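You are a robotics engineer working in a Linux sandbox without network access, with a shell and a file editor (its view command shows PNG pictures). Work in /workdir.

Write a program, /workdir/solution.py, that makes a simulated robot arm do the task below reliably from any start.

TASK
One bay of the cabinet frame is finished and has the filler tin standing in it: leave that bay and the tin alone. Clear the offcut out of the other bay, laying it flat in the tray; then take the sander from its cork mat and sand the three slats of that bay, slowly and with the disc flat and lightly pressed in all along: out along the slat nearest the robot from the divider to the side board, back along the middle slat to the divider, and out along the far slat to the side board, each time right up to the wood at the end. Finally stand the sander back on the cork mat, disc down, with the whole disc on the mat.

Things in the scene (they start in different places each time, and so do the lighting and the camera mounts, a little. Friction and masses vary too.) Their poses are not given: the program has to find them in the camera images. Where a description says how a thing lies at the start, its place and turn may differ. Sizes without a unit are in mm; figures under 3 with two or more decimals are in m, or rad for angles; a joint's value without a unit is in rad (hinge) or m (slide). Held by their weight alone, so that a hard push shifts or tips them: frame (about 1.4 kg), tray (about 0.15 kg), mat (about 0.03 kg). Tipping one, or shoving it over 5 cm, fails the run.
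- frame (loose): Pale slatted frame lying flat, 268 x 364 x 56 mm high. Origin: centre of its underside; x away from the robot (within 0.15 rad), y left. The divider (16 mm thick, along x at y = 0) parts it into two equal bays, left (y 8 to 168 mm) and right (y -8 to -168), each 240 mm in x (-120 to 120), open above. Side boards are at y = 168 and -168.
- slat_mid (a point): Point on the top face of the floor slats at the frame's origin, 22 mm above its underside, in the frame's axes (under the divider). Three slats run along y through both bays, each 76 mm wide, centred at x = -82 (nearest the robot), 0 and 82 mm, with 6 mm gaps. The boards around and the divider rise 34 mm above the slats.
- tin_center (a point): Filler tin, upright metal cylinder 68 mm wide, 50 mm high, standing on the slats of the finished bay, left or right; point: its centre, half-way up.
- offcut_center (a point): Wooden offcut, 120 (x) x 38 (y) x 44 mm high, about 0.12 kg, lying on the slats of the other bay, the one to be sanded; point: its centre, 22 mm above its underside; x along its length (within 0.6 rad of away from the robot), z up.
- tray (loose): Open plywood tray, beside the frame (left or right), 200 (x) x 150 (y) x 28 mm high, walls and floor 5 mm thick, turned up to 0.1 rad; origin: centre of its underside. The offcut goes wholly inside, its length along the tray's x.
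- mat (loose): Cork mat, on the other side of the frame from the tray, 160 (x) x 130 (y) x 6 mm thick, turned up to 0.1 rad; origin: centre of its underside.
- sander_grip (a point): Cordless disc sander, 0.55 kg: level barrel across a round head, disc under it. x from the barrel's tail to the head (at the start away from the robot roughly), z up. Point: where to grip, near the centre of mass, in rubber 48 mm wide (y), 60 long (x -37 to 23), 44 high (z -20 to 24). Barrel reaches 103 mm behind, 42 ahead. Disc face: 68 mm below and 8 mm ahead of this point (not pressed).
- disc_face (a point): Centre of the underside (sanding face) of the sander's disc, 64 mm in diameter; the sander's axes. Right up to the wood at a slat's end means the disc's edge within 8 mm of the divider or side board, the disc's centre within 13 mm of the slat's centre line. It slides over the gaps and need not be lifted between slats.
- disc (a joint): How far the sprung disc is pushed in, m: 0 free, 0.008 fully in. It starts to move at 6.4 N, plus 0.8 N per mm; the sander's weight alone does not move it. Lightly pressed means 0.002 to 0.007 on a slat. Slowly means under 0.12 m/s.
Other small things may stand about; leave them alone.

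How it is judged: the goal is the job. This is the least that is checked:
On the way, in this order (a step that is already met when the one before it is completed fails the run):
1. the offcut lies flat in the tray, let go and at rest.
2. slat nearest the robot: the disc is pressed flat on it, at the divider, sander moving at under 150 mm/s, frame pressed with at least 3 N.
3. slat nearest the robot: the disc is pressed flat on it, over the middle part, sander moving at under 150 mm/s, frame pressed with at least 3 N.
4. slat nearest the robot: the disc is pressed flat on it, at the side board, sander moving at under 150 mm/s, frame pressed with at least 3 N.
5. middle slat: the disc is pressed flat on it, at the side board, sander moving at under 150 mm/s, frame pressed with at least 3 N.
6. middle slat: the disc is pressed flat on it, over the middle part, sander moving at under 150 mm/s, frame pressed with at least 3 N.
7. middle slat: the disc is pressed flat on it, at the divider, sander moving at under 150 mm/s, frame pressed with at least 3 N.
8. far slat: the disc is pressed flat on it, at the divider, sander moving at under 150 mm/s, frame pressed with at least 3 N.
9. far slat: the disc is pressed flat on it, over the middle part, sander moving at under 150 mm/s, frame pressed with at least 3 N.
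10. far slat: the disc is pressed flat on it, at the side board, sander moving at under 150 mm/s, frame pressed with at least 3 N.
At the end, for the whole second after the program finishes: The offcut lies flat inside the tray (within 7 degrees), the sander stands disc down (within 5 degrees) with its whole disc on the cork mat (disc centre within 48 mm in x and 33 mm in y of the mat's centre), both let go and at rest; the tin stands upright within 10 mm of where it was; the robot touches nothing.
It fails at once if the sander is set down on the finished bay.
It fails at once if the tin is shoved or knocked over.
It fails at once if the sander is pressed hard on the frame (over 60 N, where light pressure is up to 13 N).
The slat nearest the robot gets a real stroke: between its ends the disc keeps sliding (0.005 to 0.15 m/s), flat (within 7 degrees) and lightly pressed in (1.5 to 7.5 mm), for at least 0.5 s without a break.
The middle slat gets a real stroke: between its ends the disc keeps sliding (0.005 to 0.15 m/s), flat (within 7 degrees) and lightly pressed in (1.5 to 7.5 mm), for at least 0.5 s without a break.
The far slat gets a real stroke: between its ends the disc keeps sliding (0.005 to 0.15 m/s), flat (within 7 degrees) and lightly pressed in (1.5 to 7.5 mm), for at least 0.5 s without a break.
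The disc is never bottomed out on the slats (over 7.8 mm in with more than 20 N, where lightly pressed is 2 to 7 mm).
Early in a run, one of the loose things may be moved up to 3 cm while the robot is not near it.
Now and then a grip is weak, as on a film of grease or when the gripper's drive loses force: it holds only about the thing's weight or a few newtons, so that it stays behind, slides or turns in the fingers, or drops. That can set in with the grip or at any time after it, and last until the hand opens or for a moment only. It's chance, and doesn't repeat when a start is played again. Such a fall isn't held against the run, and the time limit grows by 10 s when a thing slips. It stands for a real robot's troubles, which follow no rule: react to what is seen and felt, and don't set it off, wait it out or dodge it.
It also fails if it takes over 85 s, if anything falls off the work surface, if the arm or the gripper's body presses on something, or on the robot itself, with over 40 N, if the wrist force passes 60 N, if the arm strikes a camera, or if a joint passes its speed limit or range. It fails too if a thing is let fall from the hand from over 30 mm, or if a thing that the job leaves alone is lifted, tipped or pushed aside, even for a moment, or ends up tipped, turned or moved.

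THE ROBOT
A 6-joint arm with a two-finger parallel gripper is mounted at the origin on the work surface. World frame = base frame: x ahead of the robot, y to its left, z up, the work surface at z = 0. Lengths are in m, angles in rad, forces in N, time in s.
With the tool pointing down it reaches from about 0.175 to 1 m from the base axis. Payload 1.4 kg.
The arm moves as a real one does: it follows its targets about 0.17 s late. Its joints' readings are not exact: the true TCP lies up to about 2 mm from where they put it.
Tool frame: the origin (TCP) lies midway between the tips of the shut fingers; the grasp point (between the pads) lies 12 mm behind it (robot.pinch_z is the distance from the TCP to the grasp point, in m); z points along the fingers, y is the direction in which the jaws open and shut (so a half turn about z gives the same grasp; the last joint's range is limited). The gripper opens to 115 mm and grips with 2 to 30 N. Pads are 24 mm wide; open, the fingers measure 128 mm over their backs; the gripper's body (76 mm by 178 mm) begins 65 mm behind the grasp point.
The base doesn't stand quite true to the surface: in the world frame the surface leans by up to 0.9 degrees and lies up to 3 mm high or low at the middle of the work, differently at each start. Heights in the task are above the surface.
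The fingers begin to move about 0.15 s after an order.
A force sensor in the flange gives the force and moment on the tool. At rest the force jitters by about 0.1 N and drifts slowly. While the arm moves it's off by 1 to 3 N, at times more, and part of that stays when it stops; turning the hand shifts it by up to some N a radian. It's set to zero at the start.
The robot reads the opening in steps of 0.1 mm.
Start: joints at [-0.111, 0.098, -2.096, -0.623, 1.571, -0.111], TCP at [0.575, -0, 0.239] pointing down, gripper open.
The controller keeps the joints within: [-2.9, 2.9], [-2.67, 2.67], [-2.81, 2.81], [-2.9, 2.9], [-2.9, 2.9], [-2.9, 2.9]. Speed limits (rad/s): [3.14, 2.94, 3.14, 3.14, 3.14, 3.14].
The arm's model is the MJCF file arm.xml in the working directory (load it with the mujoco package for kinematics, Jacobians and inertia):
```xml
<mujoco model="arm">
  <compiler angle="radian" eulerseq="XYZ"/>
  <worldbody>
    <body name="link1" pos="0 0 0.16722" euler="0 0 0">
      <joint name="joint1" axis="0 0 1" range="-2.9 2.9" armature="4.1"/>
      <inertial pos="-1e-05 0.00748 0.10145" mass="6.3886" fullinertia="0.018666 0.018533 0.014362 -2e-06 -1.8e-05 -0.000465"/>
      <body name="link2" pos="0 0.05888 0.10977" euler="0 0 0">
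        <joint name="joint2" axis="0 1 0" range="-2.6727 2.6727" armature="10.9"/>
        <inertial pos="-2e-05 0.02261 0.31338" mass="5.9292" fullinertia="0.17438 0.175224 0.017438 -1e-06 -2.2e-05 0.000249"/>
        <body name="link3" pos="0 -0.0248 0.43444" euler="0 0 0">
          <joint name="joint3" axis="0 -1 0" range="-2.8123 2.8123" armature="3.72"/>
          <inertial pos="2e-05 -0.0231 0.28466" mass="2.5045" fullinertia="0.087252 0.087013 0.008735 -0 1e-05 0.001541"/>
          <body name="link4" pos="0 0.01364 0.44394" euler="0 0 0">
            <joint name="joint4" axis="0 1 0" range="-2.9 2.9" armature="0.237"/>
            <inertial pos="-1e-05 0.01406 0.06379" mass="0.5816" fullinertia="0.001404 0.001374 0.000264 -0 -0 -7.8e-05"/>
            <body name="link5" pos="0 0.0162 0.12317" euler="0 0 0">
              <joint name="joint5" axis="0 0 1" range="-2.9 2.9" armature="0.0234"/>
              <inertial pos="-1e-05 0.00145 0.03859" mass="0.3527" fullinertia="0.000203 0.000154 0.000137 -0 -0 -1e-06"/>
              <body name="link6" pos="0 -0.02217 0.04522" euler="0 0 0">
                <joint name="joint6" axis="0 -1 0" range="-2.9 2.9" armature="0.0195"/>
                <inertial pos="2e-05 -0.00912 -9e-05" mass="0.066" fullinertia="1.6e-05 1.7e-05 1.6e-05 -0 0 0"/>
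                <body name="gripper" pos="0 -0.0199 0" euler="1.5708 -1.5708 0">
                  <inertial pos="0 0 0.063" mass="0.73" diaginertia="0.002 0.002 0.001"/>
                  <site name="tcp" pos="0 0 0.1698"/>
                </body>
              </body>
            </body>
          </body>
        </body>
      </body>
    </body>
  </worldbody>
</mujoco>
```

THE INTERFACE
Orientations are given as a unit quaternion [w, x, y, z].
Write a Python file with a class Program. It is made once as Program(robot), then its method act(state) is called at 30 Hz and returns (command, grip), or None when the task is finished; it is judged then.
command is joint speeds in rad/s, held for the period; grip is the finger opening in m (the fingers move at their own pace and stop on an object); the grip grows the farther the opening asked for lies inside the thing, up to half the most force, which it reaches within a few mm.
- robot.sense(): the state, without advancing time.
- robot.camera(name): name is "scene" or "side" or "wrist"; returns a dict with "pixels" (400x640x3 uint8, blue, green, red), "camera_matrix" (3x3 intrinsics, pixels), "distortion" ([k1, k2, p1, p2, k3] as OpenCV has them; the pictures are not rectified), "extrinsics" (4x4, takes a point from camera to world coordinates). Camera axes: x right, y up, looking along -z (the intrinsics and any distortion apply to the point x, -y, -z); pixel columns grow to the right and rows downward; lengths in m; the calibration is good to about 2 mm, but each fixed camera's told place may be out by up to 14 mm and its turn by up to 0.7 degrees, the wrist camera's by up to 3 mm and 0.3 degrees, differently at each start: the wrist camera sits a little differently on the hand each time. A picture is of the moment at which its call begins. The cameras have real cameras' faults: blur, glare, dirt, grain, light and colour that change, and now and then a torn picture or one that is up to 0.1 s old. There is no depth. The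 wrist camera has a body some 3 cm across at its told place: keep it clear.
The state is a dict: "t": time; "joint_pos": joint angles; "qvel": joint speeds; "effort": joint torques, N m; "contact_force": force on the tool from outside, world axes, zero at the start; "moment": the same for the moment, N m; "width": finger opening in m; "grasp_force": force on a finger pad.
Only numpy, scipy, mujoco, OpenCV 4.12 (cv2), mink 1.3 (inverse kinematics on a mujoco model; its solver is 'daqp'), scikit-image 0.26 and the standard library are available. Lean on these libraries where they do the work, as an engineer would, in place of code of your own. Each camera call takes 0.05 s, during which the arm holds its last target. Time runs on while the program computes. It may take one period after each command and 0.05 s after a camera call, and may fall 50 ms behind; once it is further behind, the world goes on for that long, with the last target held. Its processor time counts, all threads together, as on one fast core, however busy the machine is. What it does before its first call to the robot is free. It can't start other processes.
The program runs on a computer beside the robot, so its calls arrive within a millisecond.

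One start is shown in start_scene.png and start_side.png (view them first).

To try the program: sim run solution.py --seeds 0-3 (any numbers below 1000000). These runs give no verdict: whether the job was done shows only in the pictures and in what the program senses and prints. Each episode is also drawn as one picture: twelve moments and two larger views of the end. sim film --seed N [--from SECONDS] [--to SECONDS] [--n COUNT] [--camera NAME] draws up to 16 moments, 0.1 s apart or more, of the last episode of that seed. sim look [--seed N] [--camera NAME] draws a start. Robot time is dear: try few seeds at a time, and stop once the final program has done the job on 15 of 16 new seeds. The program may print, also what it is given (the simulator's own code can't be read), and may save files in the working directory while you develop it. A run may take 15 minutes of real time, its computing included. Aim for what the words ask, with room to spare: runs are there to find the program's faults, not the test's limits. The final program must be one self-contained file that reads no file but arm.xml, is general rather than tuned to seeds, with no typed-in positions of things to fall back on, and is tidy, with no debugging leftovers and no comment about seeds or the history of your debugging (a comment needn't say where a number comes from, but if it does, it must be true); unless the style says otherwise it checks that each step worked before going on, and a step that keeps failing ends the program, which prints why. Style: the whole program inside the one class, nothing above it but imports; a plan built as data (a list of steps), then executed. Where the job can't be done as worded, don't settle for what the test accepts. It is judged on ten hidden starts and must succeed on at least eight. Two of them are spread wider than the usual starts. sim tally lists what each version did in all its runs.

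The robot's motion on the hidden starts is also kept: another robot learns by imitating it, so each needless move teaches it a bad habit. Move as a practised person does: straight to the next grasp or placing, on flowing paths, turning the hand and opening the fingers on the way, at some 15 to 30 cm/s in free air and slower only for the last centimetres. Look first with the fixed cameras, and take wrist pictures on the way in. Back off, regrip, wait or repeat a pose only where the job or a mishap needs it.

```bash
cd /workdir; ls -la; cat arm.xml | head -5; sim --help; nproc
```

View /workdir/start_scene.png

View /workdir/start_side.png

```text
total 704
drwxr-xr-x  3 agent agent   4096 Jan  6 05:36 .
drwxr-xr-x 23 root  root    4096 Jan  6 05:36 ..
-rw-r--r--  1 agent agent   2087 Jan  1  1970 arm.xml
drwxr-xr-x  2 agent agent   4096 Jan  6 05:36 pics
-rw-r--r--  1 agent agent 368976 Jan  1  1970 start_scene.png
-rw-r--r--  1 agent agent 330412 Jan  1  1970 start_side.png
<mujoco model="arm">
  <compiler angle="radian" eulerseq="XYZ"/>
  <worldbody>
    <body name="link1" pos="0 0 0.16722" euler="0 0 0">
      <joint name="joint1" axis="0 0 1" range="-2.9 2.9" armature="4.1"/>
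usage: sim [-h] {run,look,film,tally} ...

positional arguments:
  {run,look,film,tally}

options:
  -h, --help            show this help message and exit
4
```

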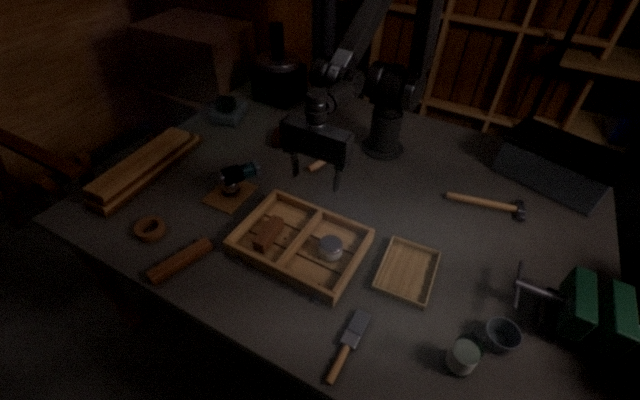

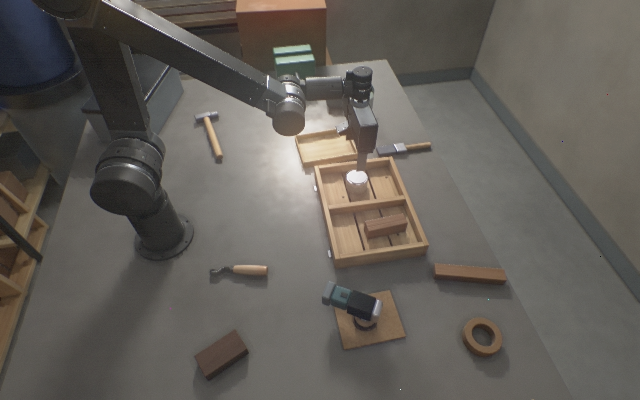

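```bash
cd /workdir; ls -la . pics; sim run --help; sim look --help; sim film --help; sim tally; python3 -c "import matplotlib; print(matplotlib.__version__)"; python3 --version; python3 -m pip list 2>/dev/null
```

```text
.:
total 704
drwxr-xr-x  3 agent agent   4096 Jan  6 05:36 .
drwxr-xr-x 23 root  root    4096 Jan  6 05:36 ..
-rw-r--r--  1 agent agent   2087 Jan  1  1970 arm.xml
drwxr-xr-x  2 agent agent   4096 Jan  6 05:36 pics
-rw-r--r--  1 agent agent 368976 Jan  1  1970 start_scene.png
-rw-r--r--  1 agent agent 330412 Jan  1  1970 start_side.png

pics:
total 8
drwxr-xr-x 2 agent agent 4096 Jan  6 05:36 .
drwxr-xr-x 3 agent agent 4096 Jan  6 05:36 ..
usage: sim run [-h] [--seeds SEEDS] [--film] program

positional arguments:
  program

options:
  -h, --help     show this help message and exit
  --seeds SEEDS
  --film
usage: sim look [-h] [--seed SEED] [--camera CAMERA]

options:
  -h, --help       show this help message and exit
  --seed SEED
  --camera CAMERA
usage: sim film [-h] [--seed SEED] [--from START] [--to STOP] [--n N]
                [--camera CAMERA]

options:
  -h, --help       show this help message and exit
  --seed SEED
  --from START
  --to STOP
  --n N
  --camera CAMERA
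no runs yet
Python 3.13.15
Traceback (most recent call last):
  File "<string>", line 1, in <module>
    import matplotlib; print(matplotlib.__version__)
    ^^^^^^^^^^^^^^^^^
ModuleNotFoundError: No module named 'matplotlib'
```

```bash
cd /workdir; mkdir -p data; cat > probe.py <<'E'
import numpy as np, pickle, os, time
class Program:
    def __init__(s, robot):
        s.r=robot
    def act(s, st):
        d={'state':st,'pinch':s.r.pinch_z}
        for n in ('scene','side','wrist'):
            d[n]=[s.r.camera(n) for _ in range(3)]
        k=int(abs(d['scene'][0]['extrinsics'][0][3])*1e7)
        pickle.dump(d,open(f'data/p_{k}.pkl','wb'))
        print('KEY',k, [a for a in dir(s.r) if a[0]!='_'])
        np.set_printoptions(precision=4,suppress=True)
        print(st)
        for n in ('scene','side','wrist'):
            c=d[n][0]; print(n,np.array(c['camera_matrix']).ravel(),np.array(c['distortion']),'\n',np.array(c['extrinsics'])[:3])
        return None
E
time sim run probe.py --seeds 0-1; ls data pics
```

```text
seed 0: ran (1.75 s)
  peaks (forces smoothed over 0.04 s; joint_speed as a share of its limit): {'wrist_N': 0.02, 'joint_speed': 0.0}
  printed:
    KEY 12125263 ['MotionError', 'camera', 'pinch_z', 'sense']
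    {'t': 0.0, 'joint_pos': array([-0.1114,  0.0986, -2.0972, -0.6224,  1.5708, -0.1114]), 'qvel': array([ 0.0007, -0.0005, -0.0022,  0.0001, -0.0009, -0.0001]), 'effort': array([ -0.1494, -17.6063,  14.1136,  -2.2867,  -0.0101,   0.0038]), 'contact_force': array([0., 0., 0.]), 'moment': array([-0.0001, -0.0009,  0.0005]), 'grasp_force': 0.0, 'width': 0.11510400000000001}
    scene [358.1667   0.     320.3333   0.     358.     199.8333   0.       0.
       1.    ] [-0.028   0.0185  0.      0.      0.    ] 
     [[-0.4237 -0.6393  0.6417  1.2125]
     [ 0.9055 -0.3156  0.2836  0.3208]
     [ 0.0212  0.7012  0.7126  0.9063]]
    side [386.4222   0.     321.1      0.     386.5611 199.5778   0.       0.
       1.    ] [ 0.0087 -0.0566 -0.0003  0.0001  0.0376] 
     [[ 0.9841  0.1345 -0.1157  0.3476]
     [-0.1774  0.7345 -0.655  -0.7697]
     [-0.0031  0.6652  0.7467  0.9202]]
    wrist [362.5583   0.     317.525    0.     361.6    202.5333   0.       0.
       1.    ] [-0.0511  0.0548 -0.      0.0004 -0.0177] 
     [[ 0.0001  0.9617  0.274   0.6485]
     [-1.     -0.0001  0.0007 -0.0006]
     [ 0.0007 -0.274   0.9617  0.3868]]
seed 1: ran (1.75 s)
  peaks (forces smoothed over 0.04 s; joint_speed as a share of its limit): {'wrist_N': 0.01, 'joint_speed': 0.0}
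  printed:
    KEY 12290889 ['MotionError', 'camera', 'pinch_z', 'sense']
    {'t': 0.0, 'joint_pos': array([-0.1114,  0.0986, -2.0972, -0.6224,  1.5708, -0.1114]), 'qvel': array([-0.0004,  0.0002, -0.0009, -0.002 ,  0.0016,  0.0014]), 'effort': array([ -0.0353, -17.3216,  14.2199,  -2.293 ,   0.0081,   0.009 ]), 'contact_force': array([0., 0., 0.]), 'moment': array([0.0105, 0.007 , 0.0039]), 'grasp_force': 0.0, 'width': 0.11510400000000001}
    scene [358.1667   0.     320.3333   0.     358.     199.8333   0.       0.
       1.    ] [-0.028   0.0185  0.      0.      0.    ] 
     [[-0.3959 -0.6355  0.6629  1.2291]
     [ 0.9182 -0.2847  0.2754  0.31  ]
     [ 0.0137  0.7177  0.6962  0.8452]]
    side [386.4222   0.     321.1      0.     386.5611 199.5778   0.       0.
       1.    ] [ 0.0087 -0.0566 -0.0003  0.0001  0.0376] 
     [[ 0.9779  0.1789 -0.1082  0.3588]
     [-0.2063  0.7431 -0.6365 -0.7477]
     [-0.0335  0.6448  0.7636  0.9412]]
    wrist [362.5583   0.     317.525    0.     361.6    202.5333   0.       0.
       1.    ] [-0.0511  0.0548 -0.      0.0004 -0.0177] 
     [[ 0.0001  0.9617  0.274   0.6485]
     [-1.     -0.0001  0.0007 -0.0006]
     [ 0.0007 -0.274   0.9617  0.3868]]
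2 run
data:
p_12125263.pkl
p_12290889.pkl

pics:

real	0m4.090s
user	0m0.023s
sys	0m0.000s
```

```bash
cd /workdir; sim run probe.py --seeds 2-11 > out.txt; mv data/p_12125263.pkl data/s0.pkl; mv data/p_12290889.pkl data/s1.pkl; i=2; for k in $(grep KEY out.txt | awk '{print $2}'); do mv data/p_$k.pkl data/s$i.pkl; i=$((i+1)); done; ls . data pics
cat > mont.py <<'E'
import pickle,cv2,numpy as np
for g in range(3):
    rows=[]
    for s in range(4*g,4*g+4):
        d=pickle.load(open(f'data/s{s}.pkl','rb'))
        rows.append(np.hstack([d[n][0]['pixels'] for n in ('scene','side','wrist')]))
    cv2.imwrite(f'm{g}.png',np.vstack(rows))
E
python3 mont.py
```

View /workdir/m0.png

View /workdir/m1.png

View /workdir/m2.png

```text
.:
arm.xml
data
out.txt
pics
probe.py
start_scene.png
start_side.png

data:
s0.pkl
s1.pkl
s10.pkl
s11.pkl
s2.pkl
s3.pkl
s4.pkl
s5.pkl
s6.pkl
s7.pkl
s8.pkl
s9.pkl

pics:
```

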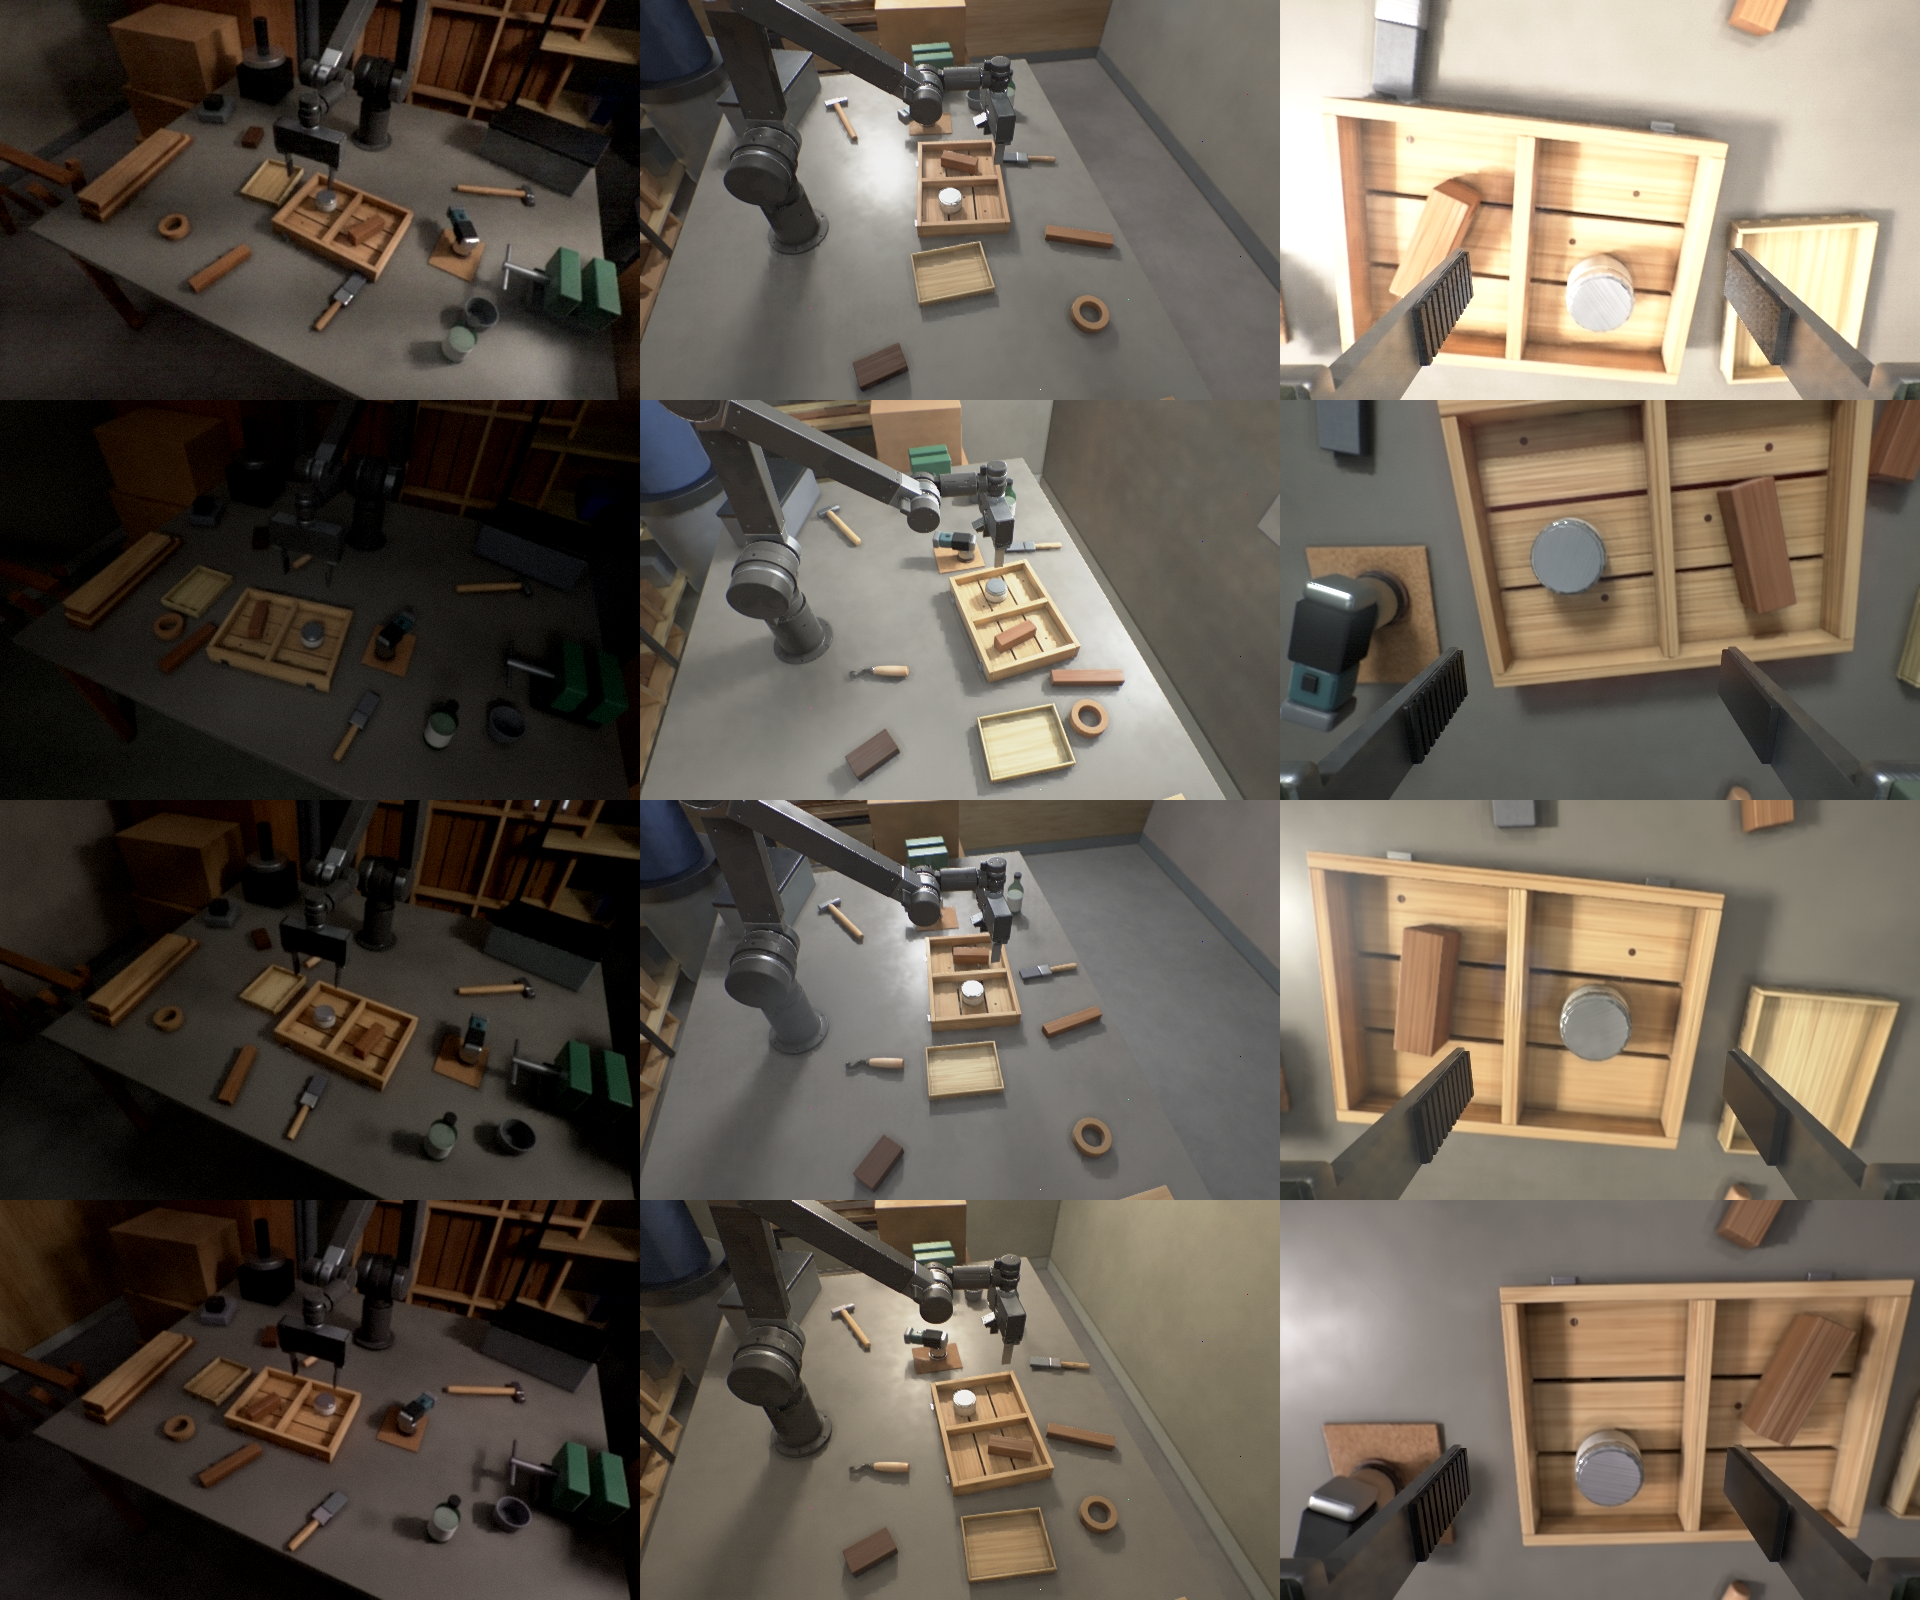

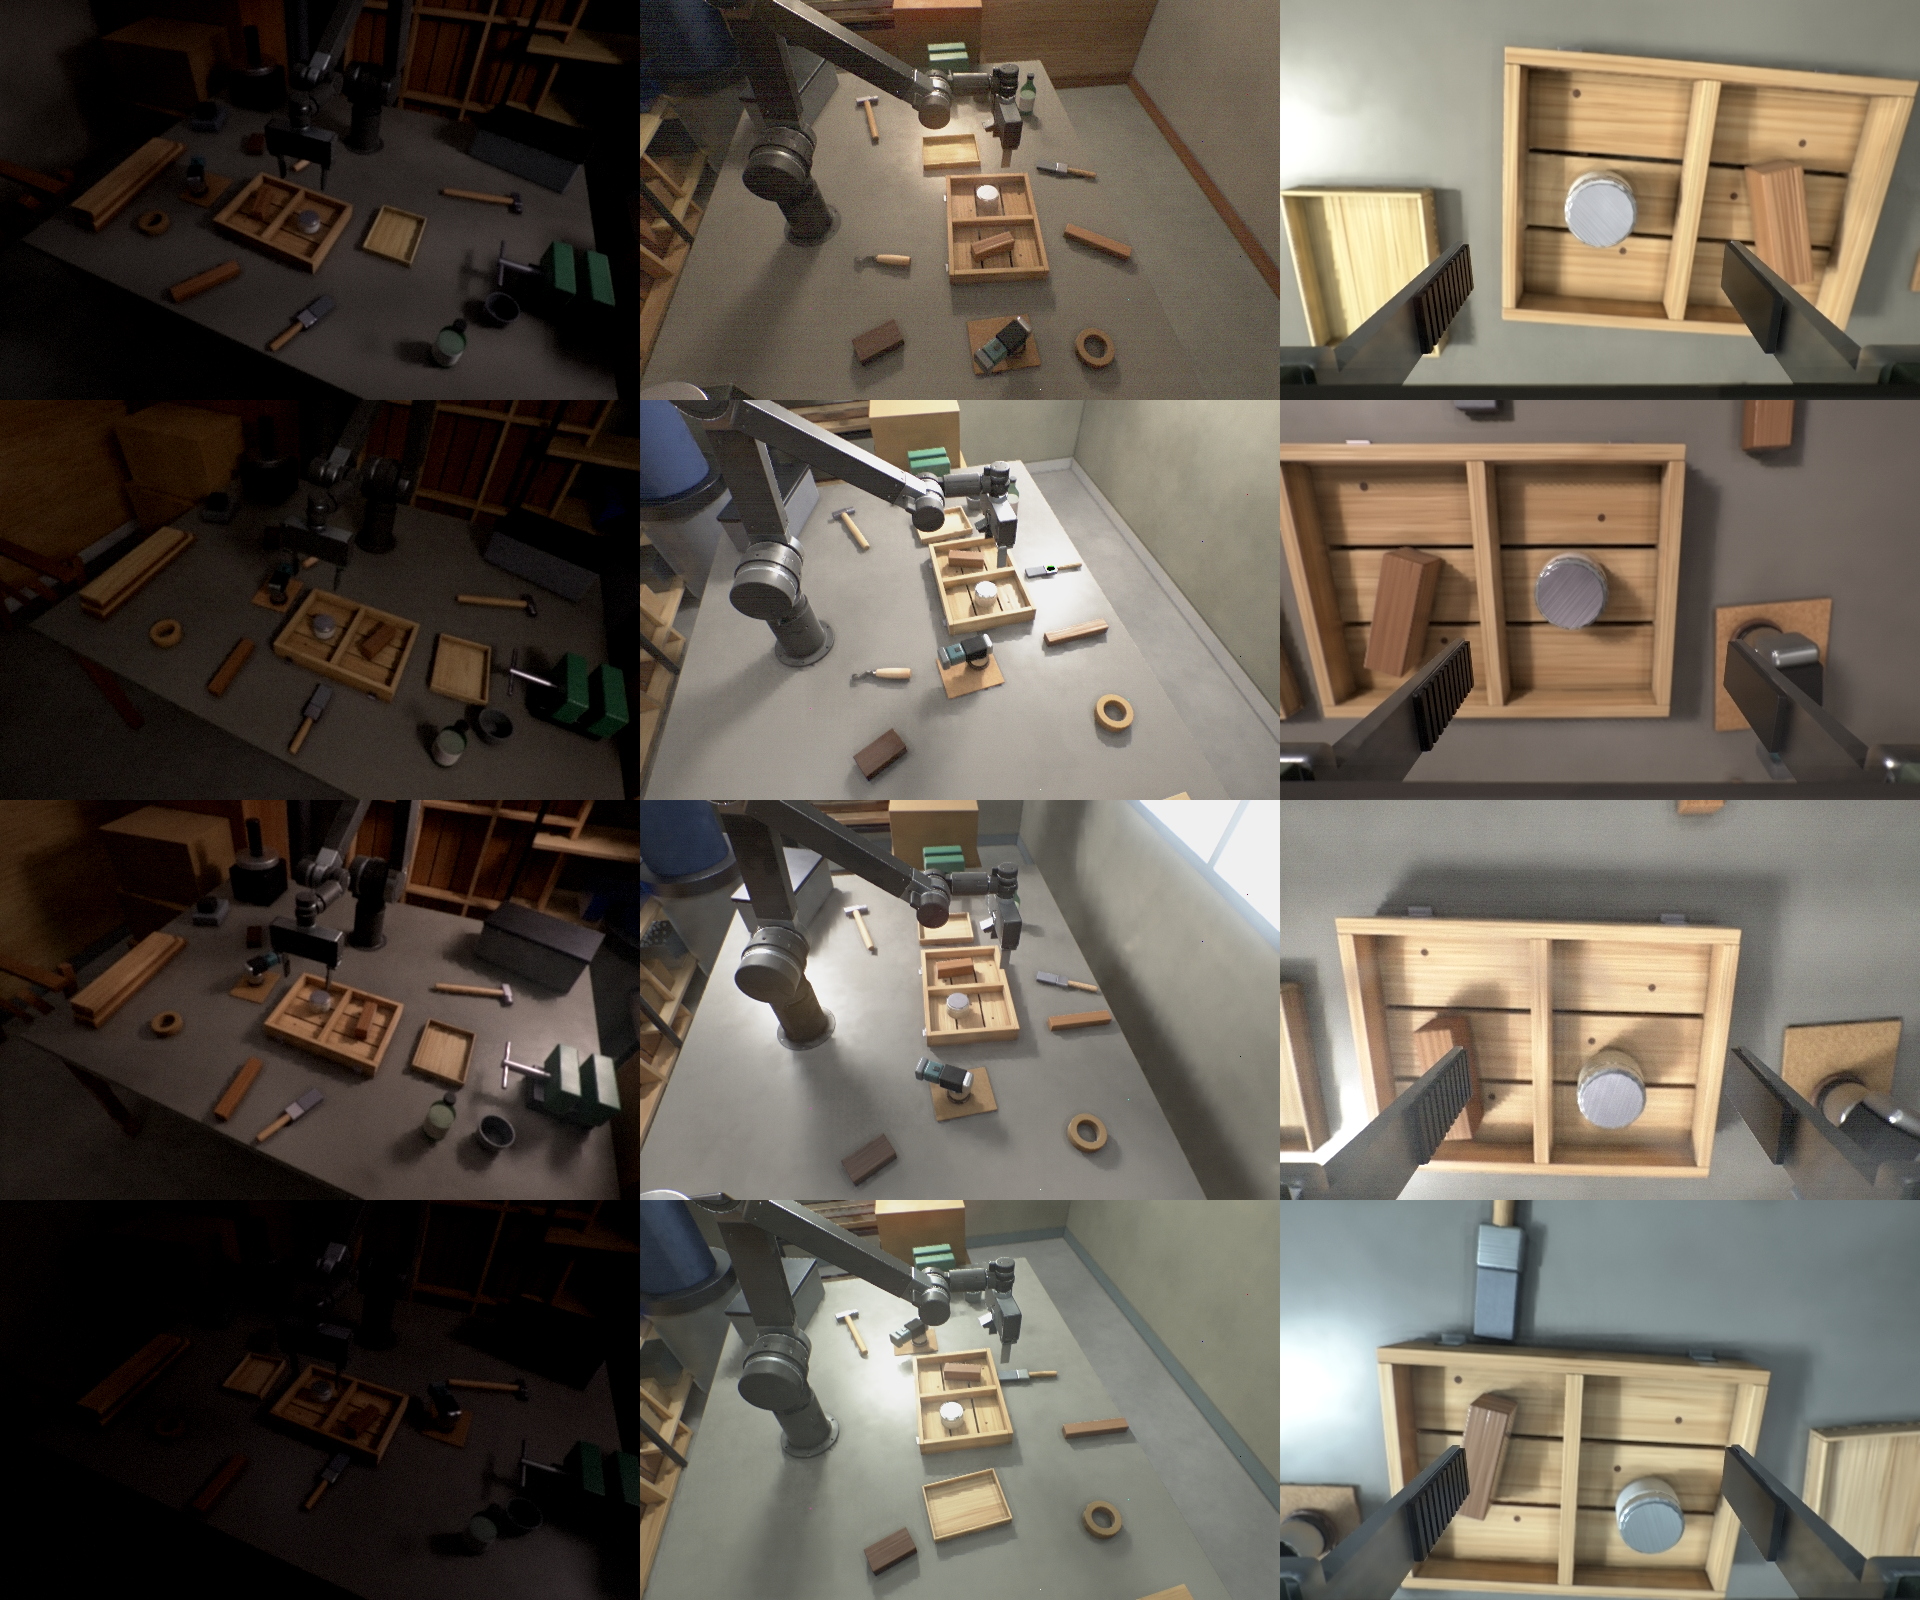

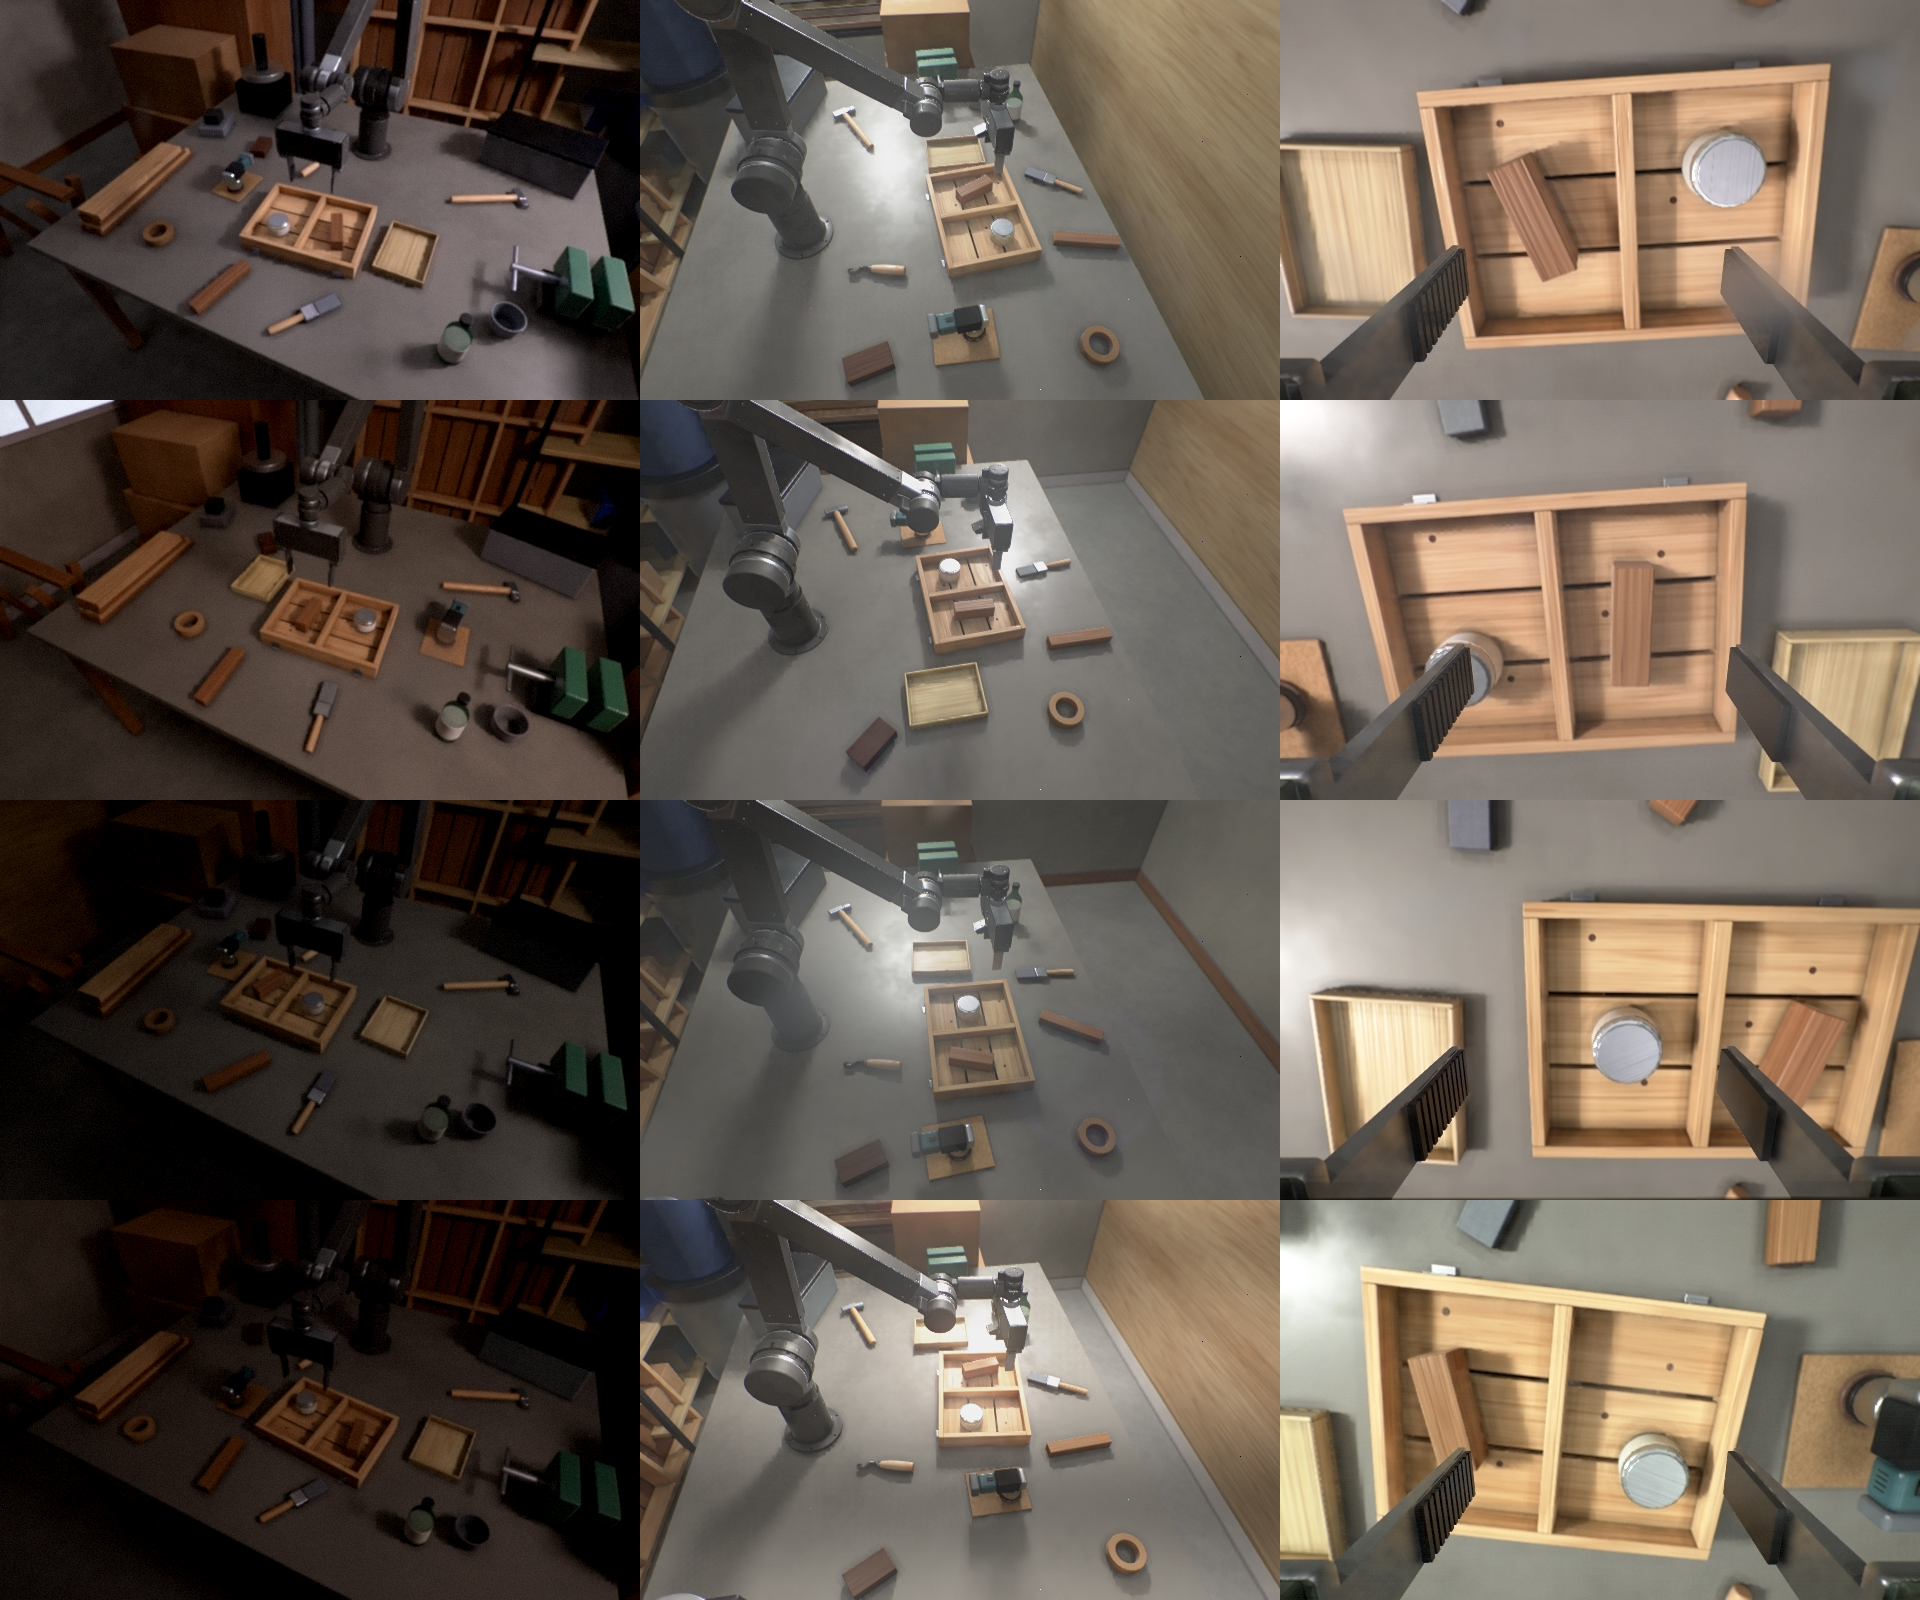

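```bash
cd /workdir; cat > u.py <<'E'
import pickle,cv2,numpy as np
np.set_printoptions(precision=4,suppress=True,linewidth=160)
def ray(c,uv):
    n=cv2.undistortPoints(np.array([[uv]],float),np.array(c['camera_matrix']),np.array(c['distortion']))[0,0]
    T=np.array(c['extrinsics']); return T[:3,3],T[:3,:3]@[n[0],-n[1],-1]
def hit(c,uv,z):
    o,d=ray(c,uv); return o+d*(z-o[2])/d[2]
E
python3 -c "
from u import *
d=pickle.load(open('data/s1.pkl','rb'));c=d['wrist'][0];print(d['pinch'])
print(hit(c,(45,235),.098),hit(c,(33,290),.098),hit(c,(55,192),.098),hit(c,(103,197),.006))
print(hit(c,(380,115),.056))
"
cat > probe2.py <<'E'
import numpy as np, pickle, mujoco
from scipy.spatial.transform import Rotation as Ro
class Program:
    def __init__(s, robot):
        s.r=robot; s.m=mujoco.MjModel.from_xml_path('arm.xml'); s.d=mujoco.MjData(s.m); s.g=s.run(); s.log=[]; s.pics=[]; s.grip=.115
    def fk(s,q):
        s.d.qpos[:]=q; mujoco.mj_kinematics(s.m,s.d); mujoco.mj_comPos(s.m,s.d); return s.d.site_xpos[0].copy(), s.d.site_xmat[0].reshape(3,3).copy()
    def ik(s,p,R):
        q=s.q.copy(); J=np.zeros((6,6))
        for _ in range(3):
            a,B=s.fk(q); mujoco.mj_jacSite(s.m,s.d,J[:3],J[3:],0)
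            q+=np.linalg.solve(J,np.r_[p-a,Ro.from_matrix(R@B.T).as_rotvec()])
        return q
    def pic(s,n='wrist'): s.pics.append((n,s.r.sense(),s.r.camera(n)))
    def go(s,x,T,every=0,lin=False):
        x=np.array(x); x0=s.x; n=int(T*30)
        for i in range(1,n+1):
            u=i/n; s.x=x0+(x-x0)*(u if lin else 3*u*u-2*u**3)
            q=s.ik(s.x[:3],Ro.from_rotvec([0,0,s.x[3]]).as_matrix()@s.R0); v=(q-s.q)*30; s.q=q
            if every and i%every==0: s.pic()
            yield v
    def run(s):
        s.q=s.st['joint_pos'].copy(); p,R=s.fk(s.q); print(p,R); s.R0=np.round(R); s.x=np.r_[p,0]
        X,Y=SX,SY
        yield from s.go([X,Y,.24,0],1.5,10)
        for t in ([X,Y,.24,0],[X,Y,.16,0],[X-.07,Y,.16,0],[X-.13,Y,.16,0],[X-.05,Y-.1,.14,0],[X-.05,Y+.1,.14,0],[X-.03,Y+.06,.13,1.57],[X-.03,Y-.06,.13,-1.57],[X+.06,Y,.13,0]):
            yield from s.go(t,1+abs(t[3]-s.x[3])*.7); yield from s.go(t,.6); s.pic(); print(s.st['joint_pos']-s.q)
    def act(s, st):
        s.st=st; v=next(s.g,None)
        if v is None: pickle.dump((s.log,s.pics),open('data/probe2.pkl','wb')); return None
        s.log.append((st,s.q.copy(),s.x.copy(),s.fk(st['joint_pos'])[0])); return v,s.grip
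E
```

```text
0.0115
[0.537  0.2345 0.098 ] [0.4837 0.2566 0.098 ] [0.5753 0.2181 0.098 ] [0.5463 0.2353 0.006 ]
[ 0.6355 -0.0565  0.056 ]
```

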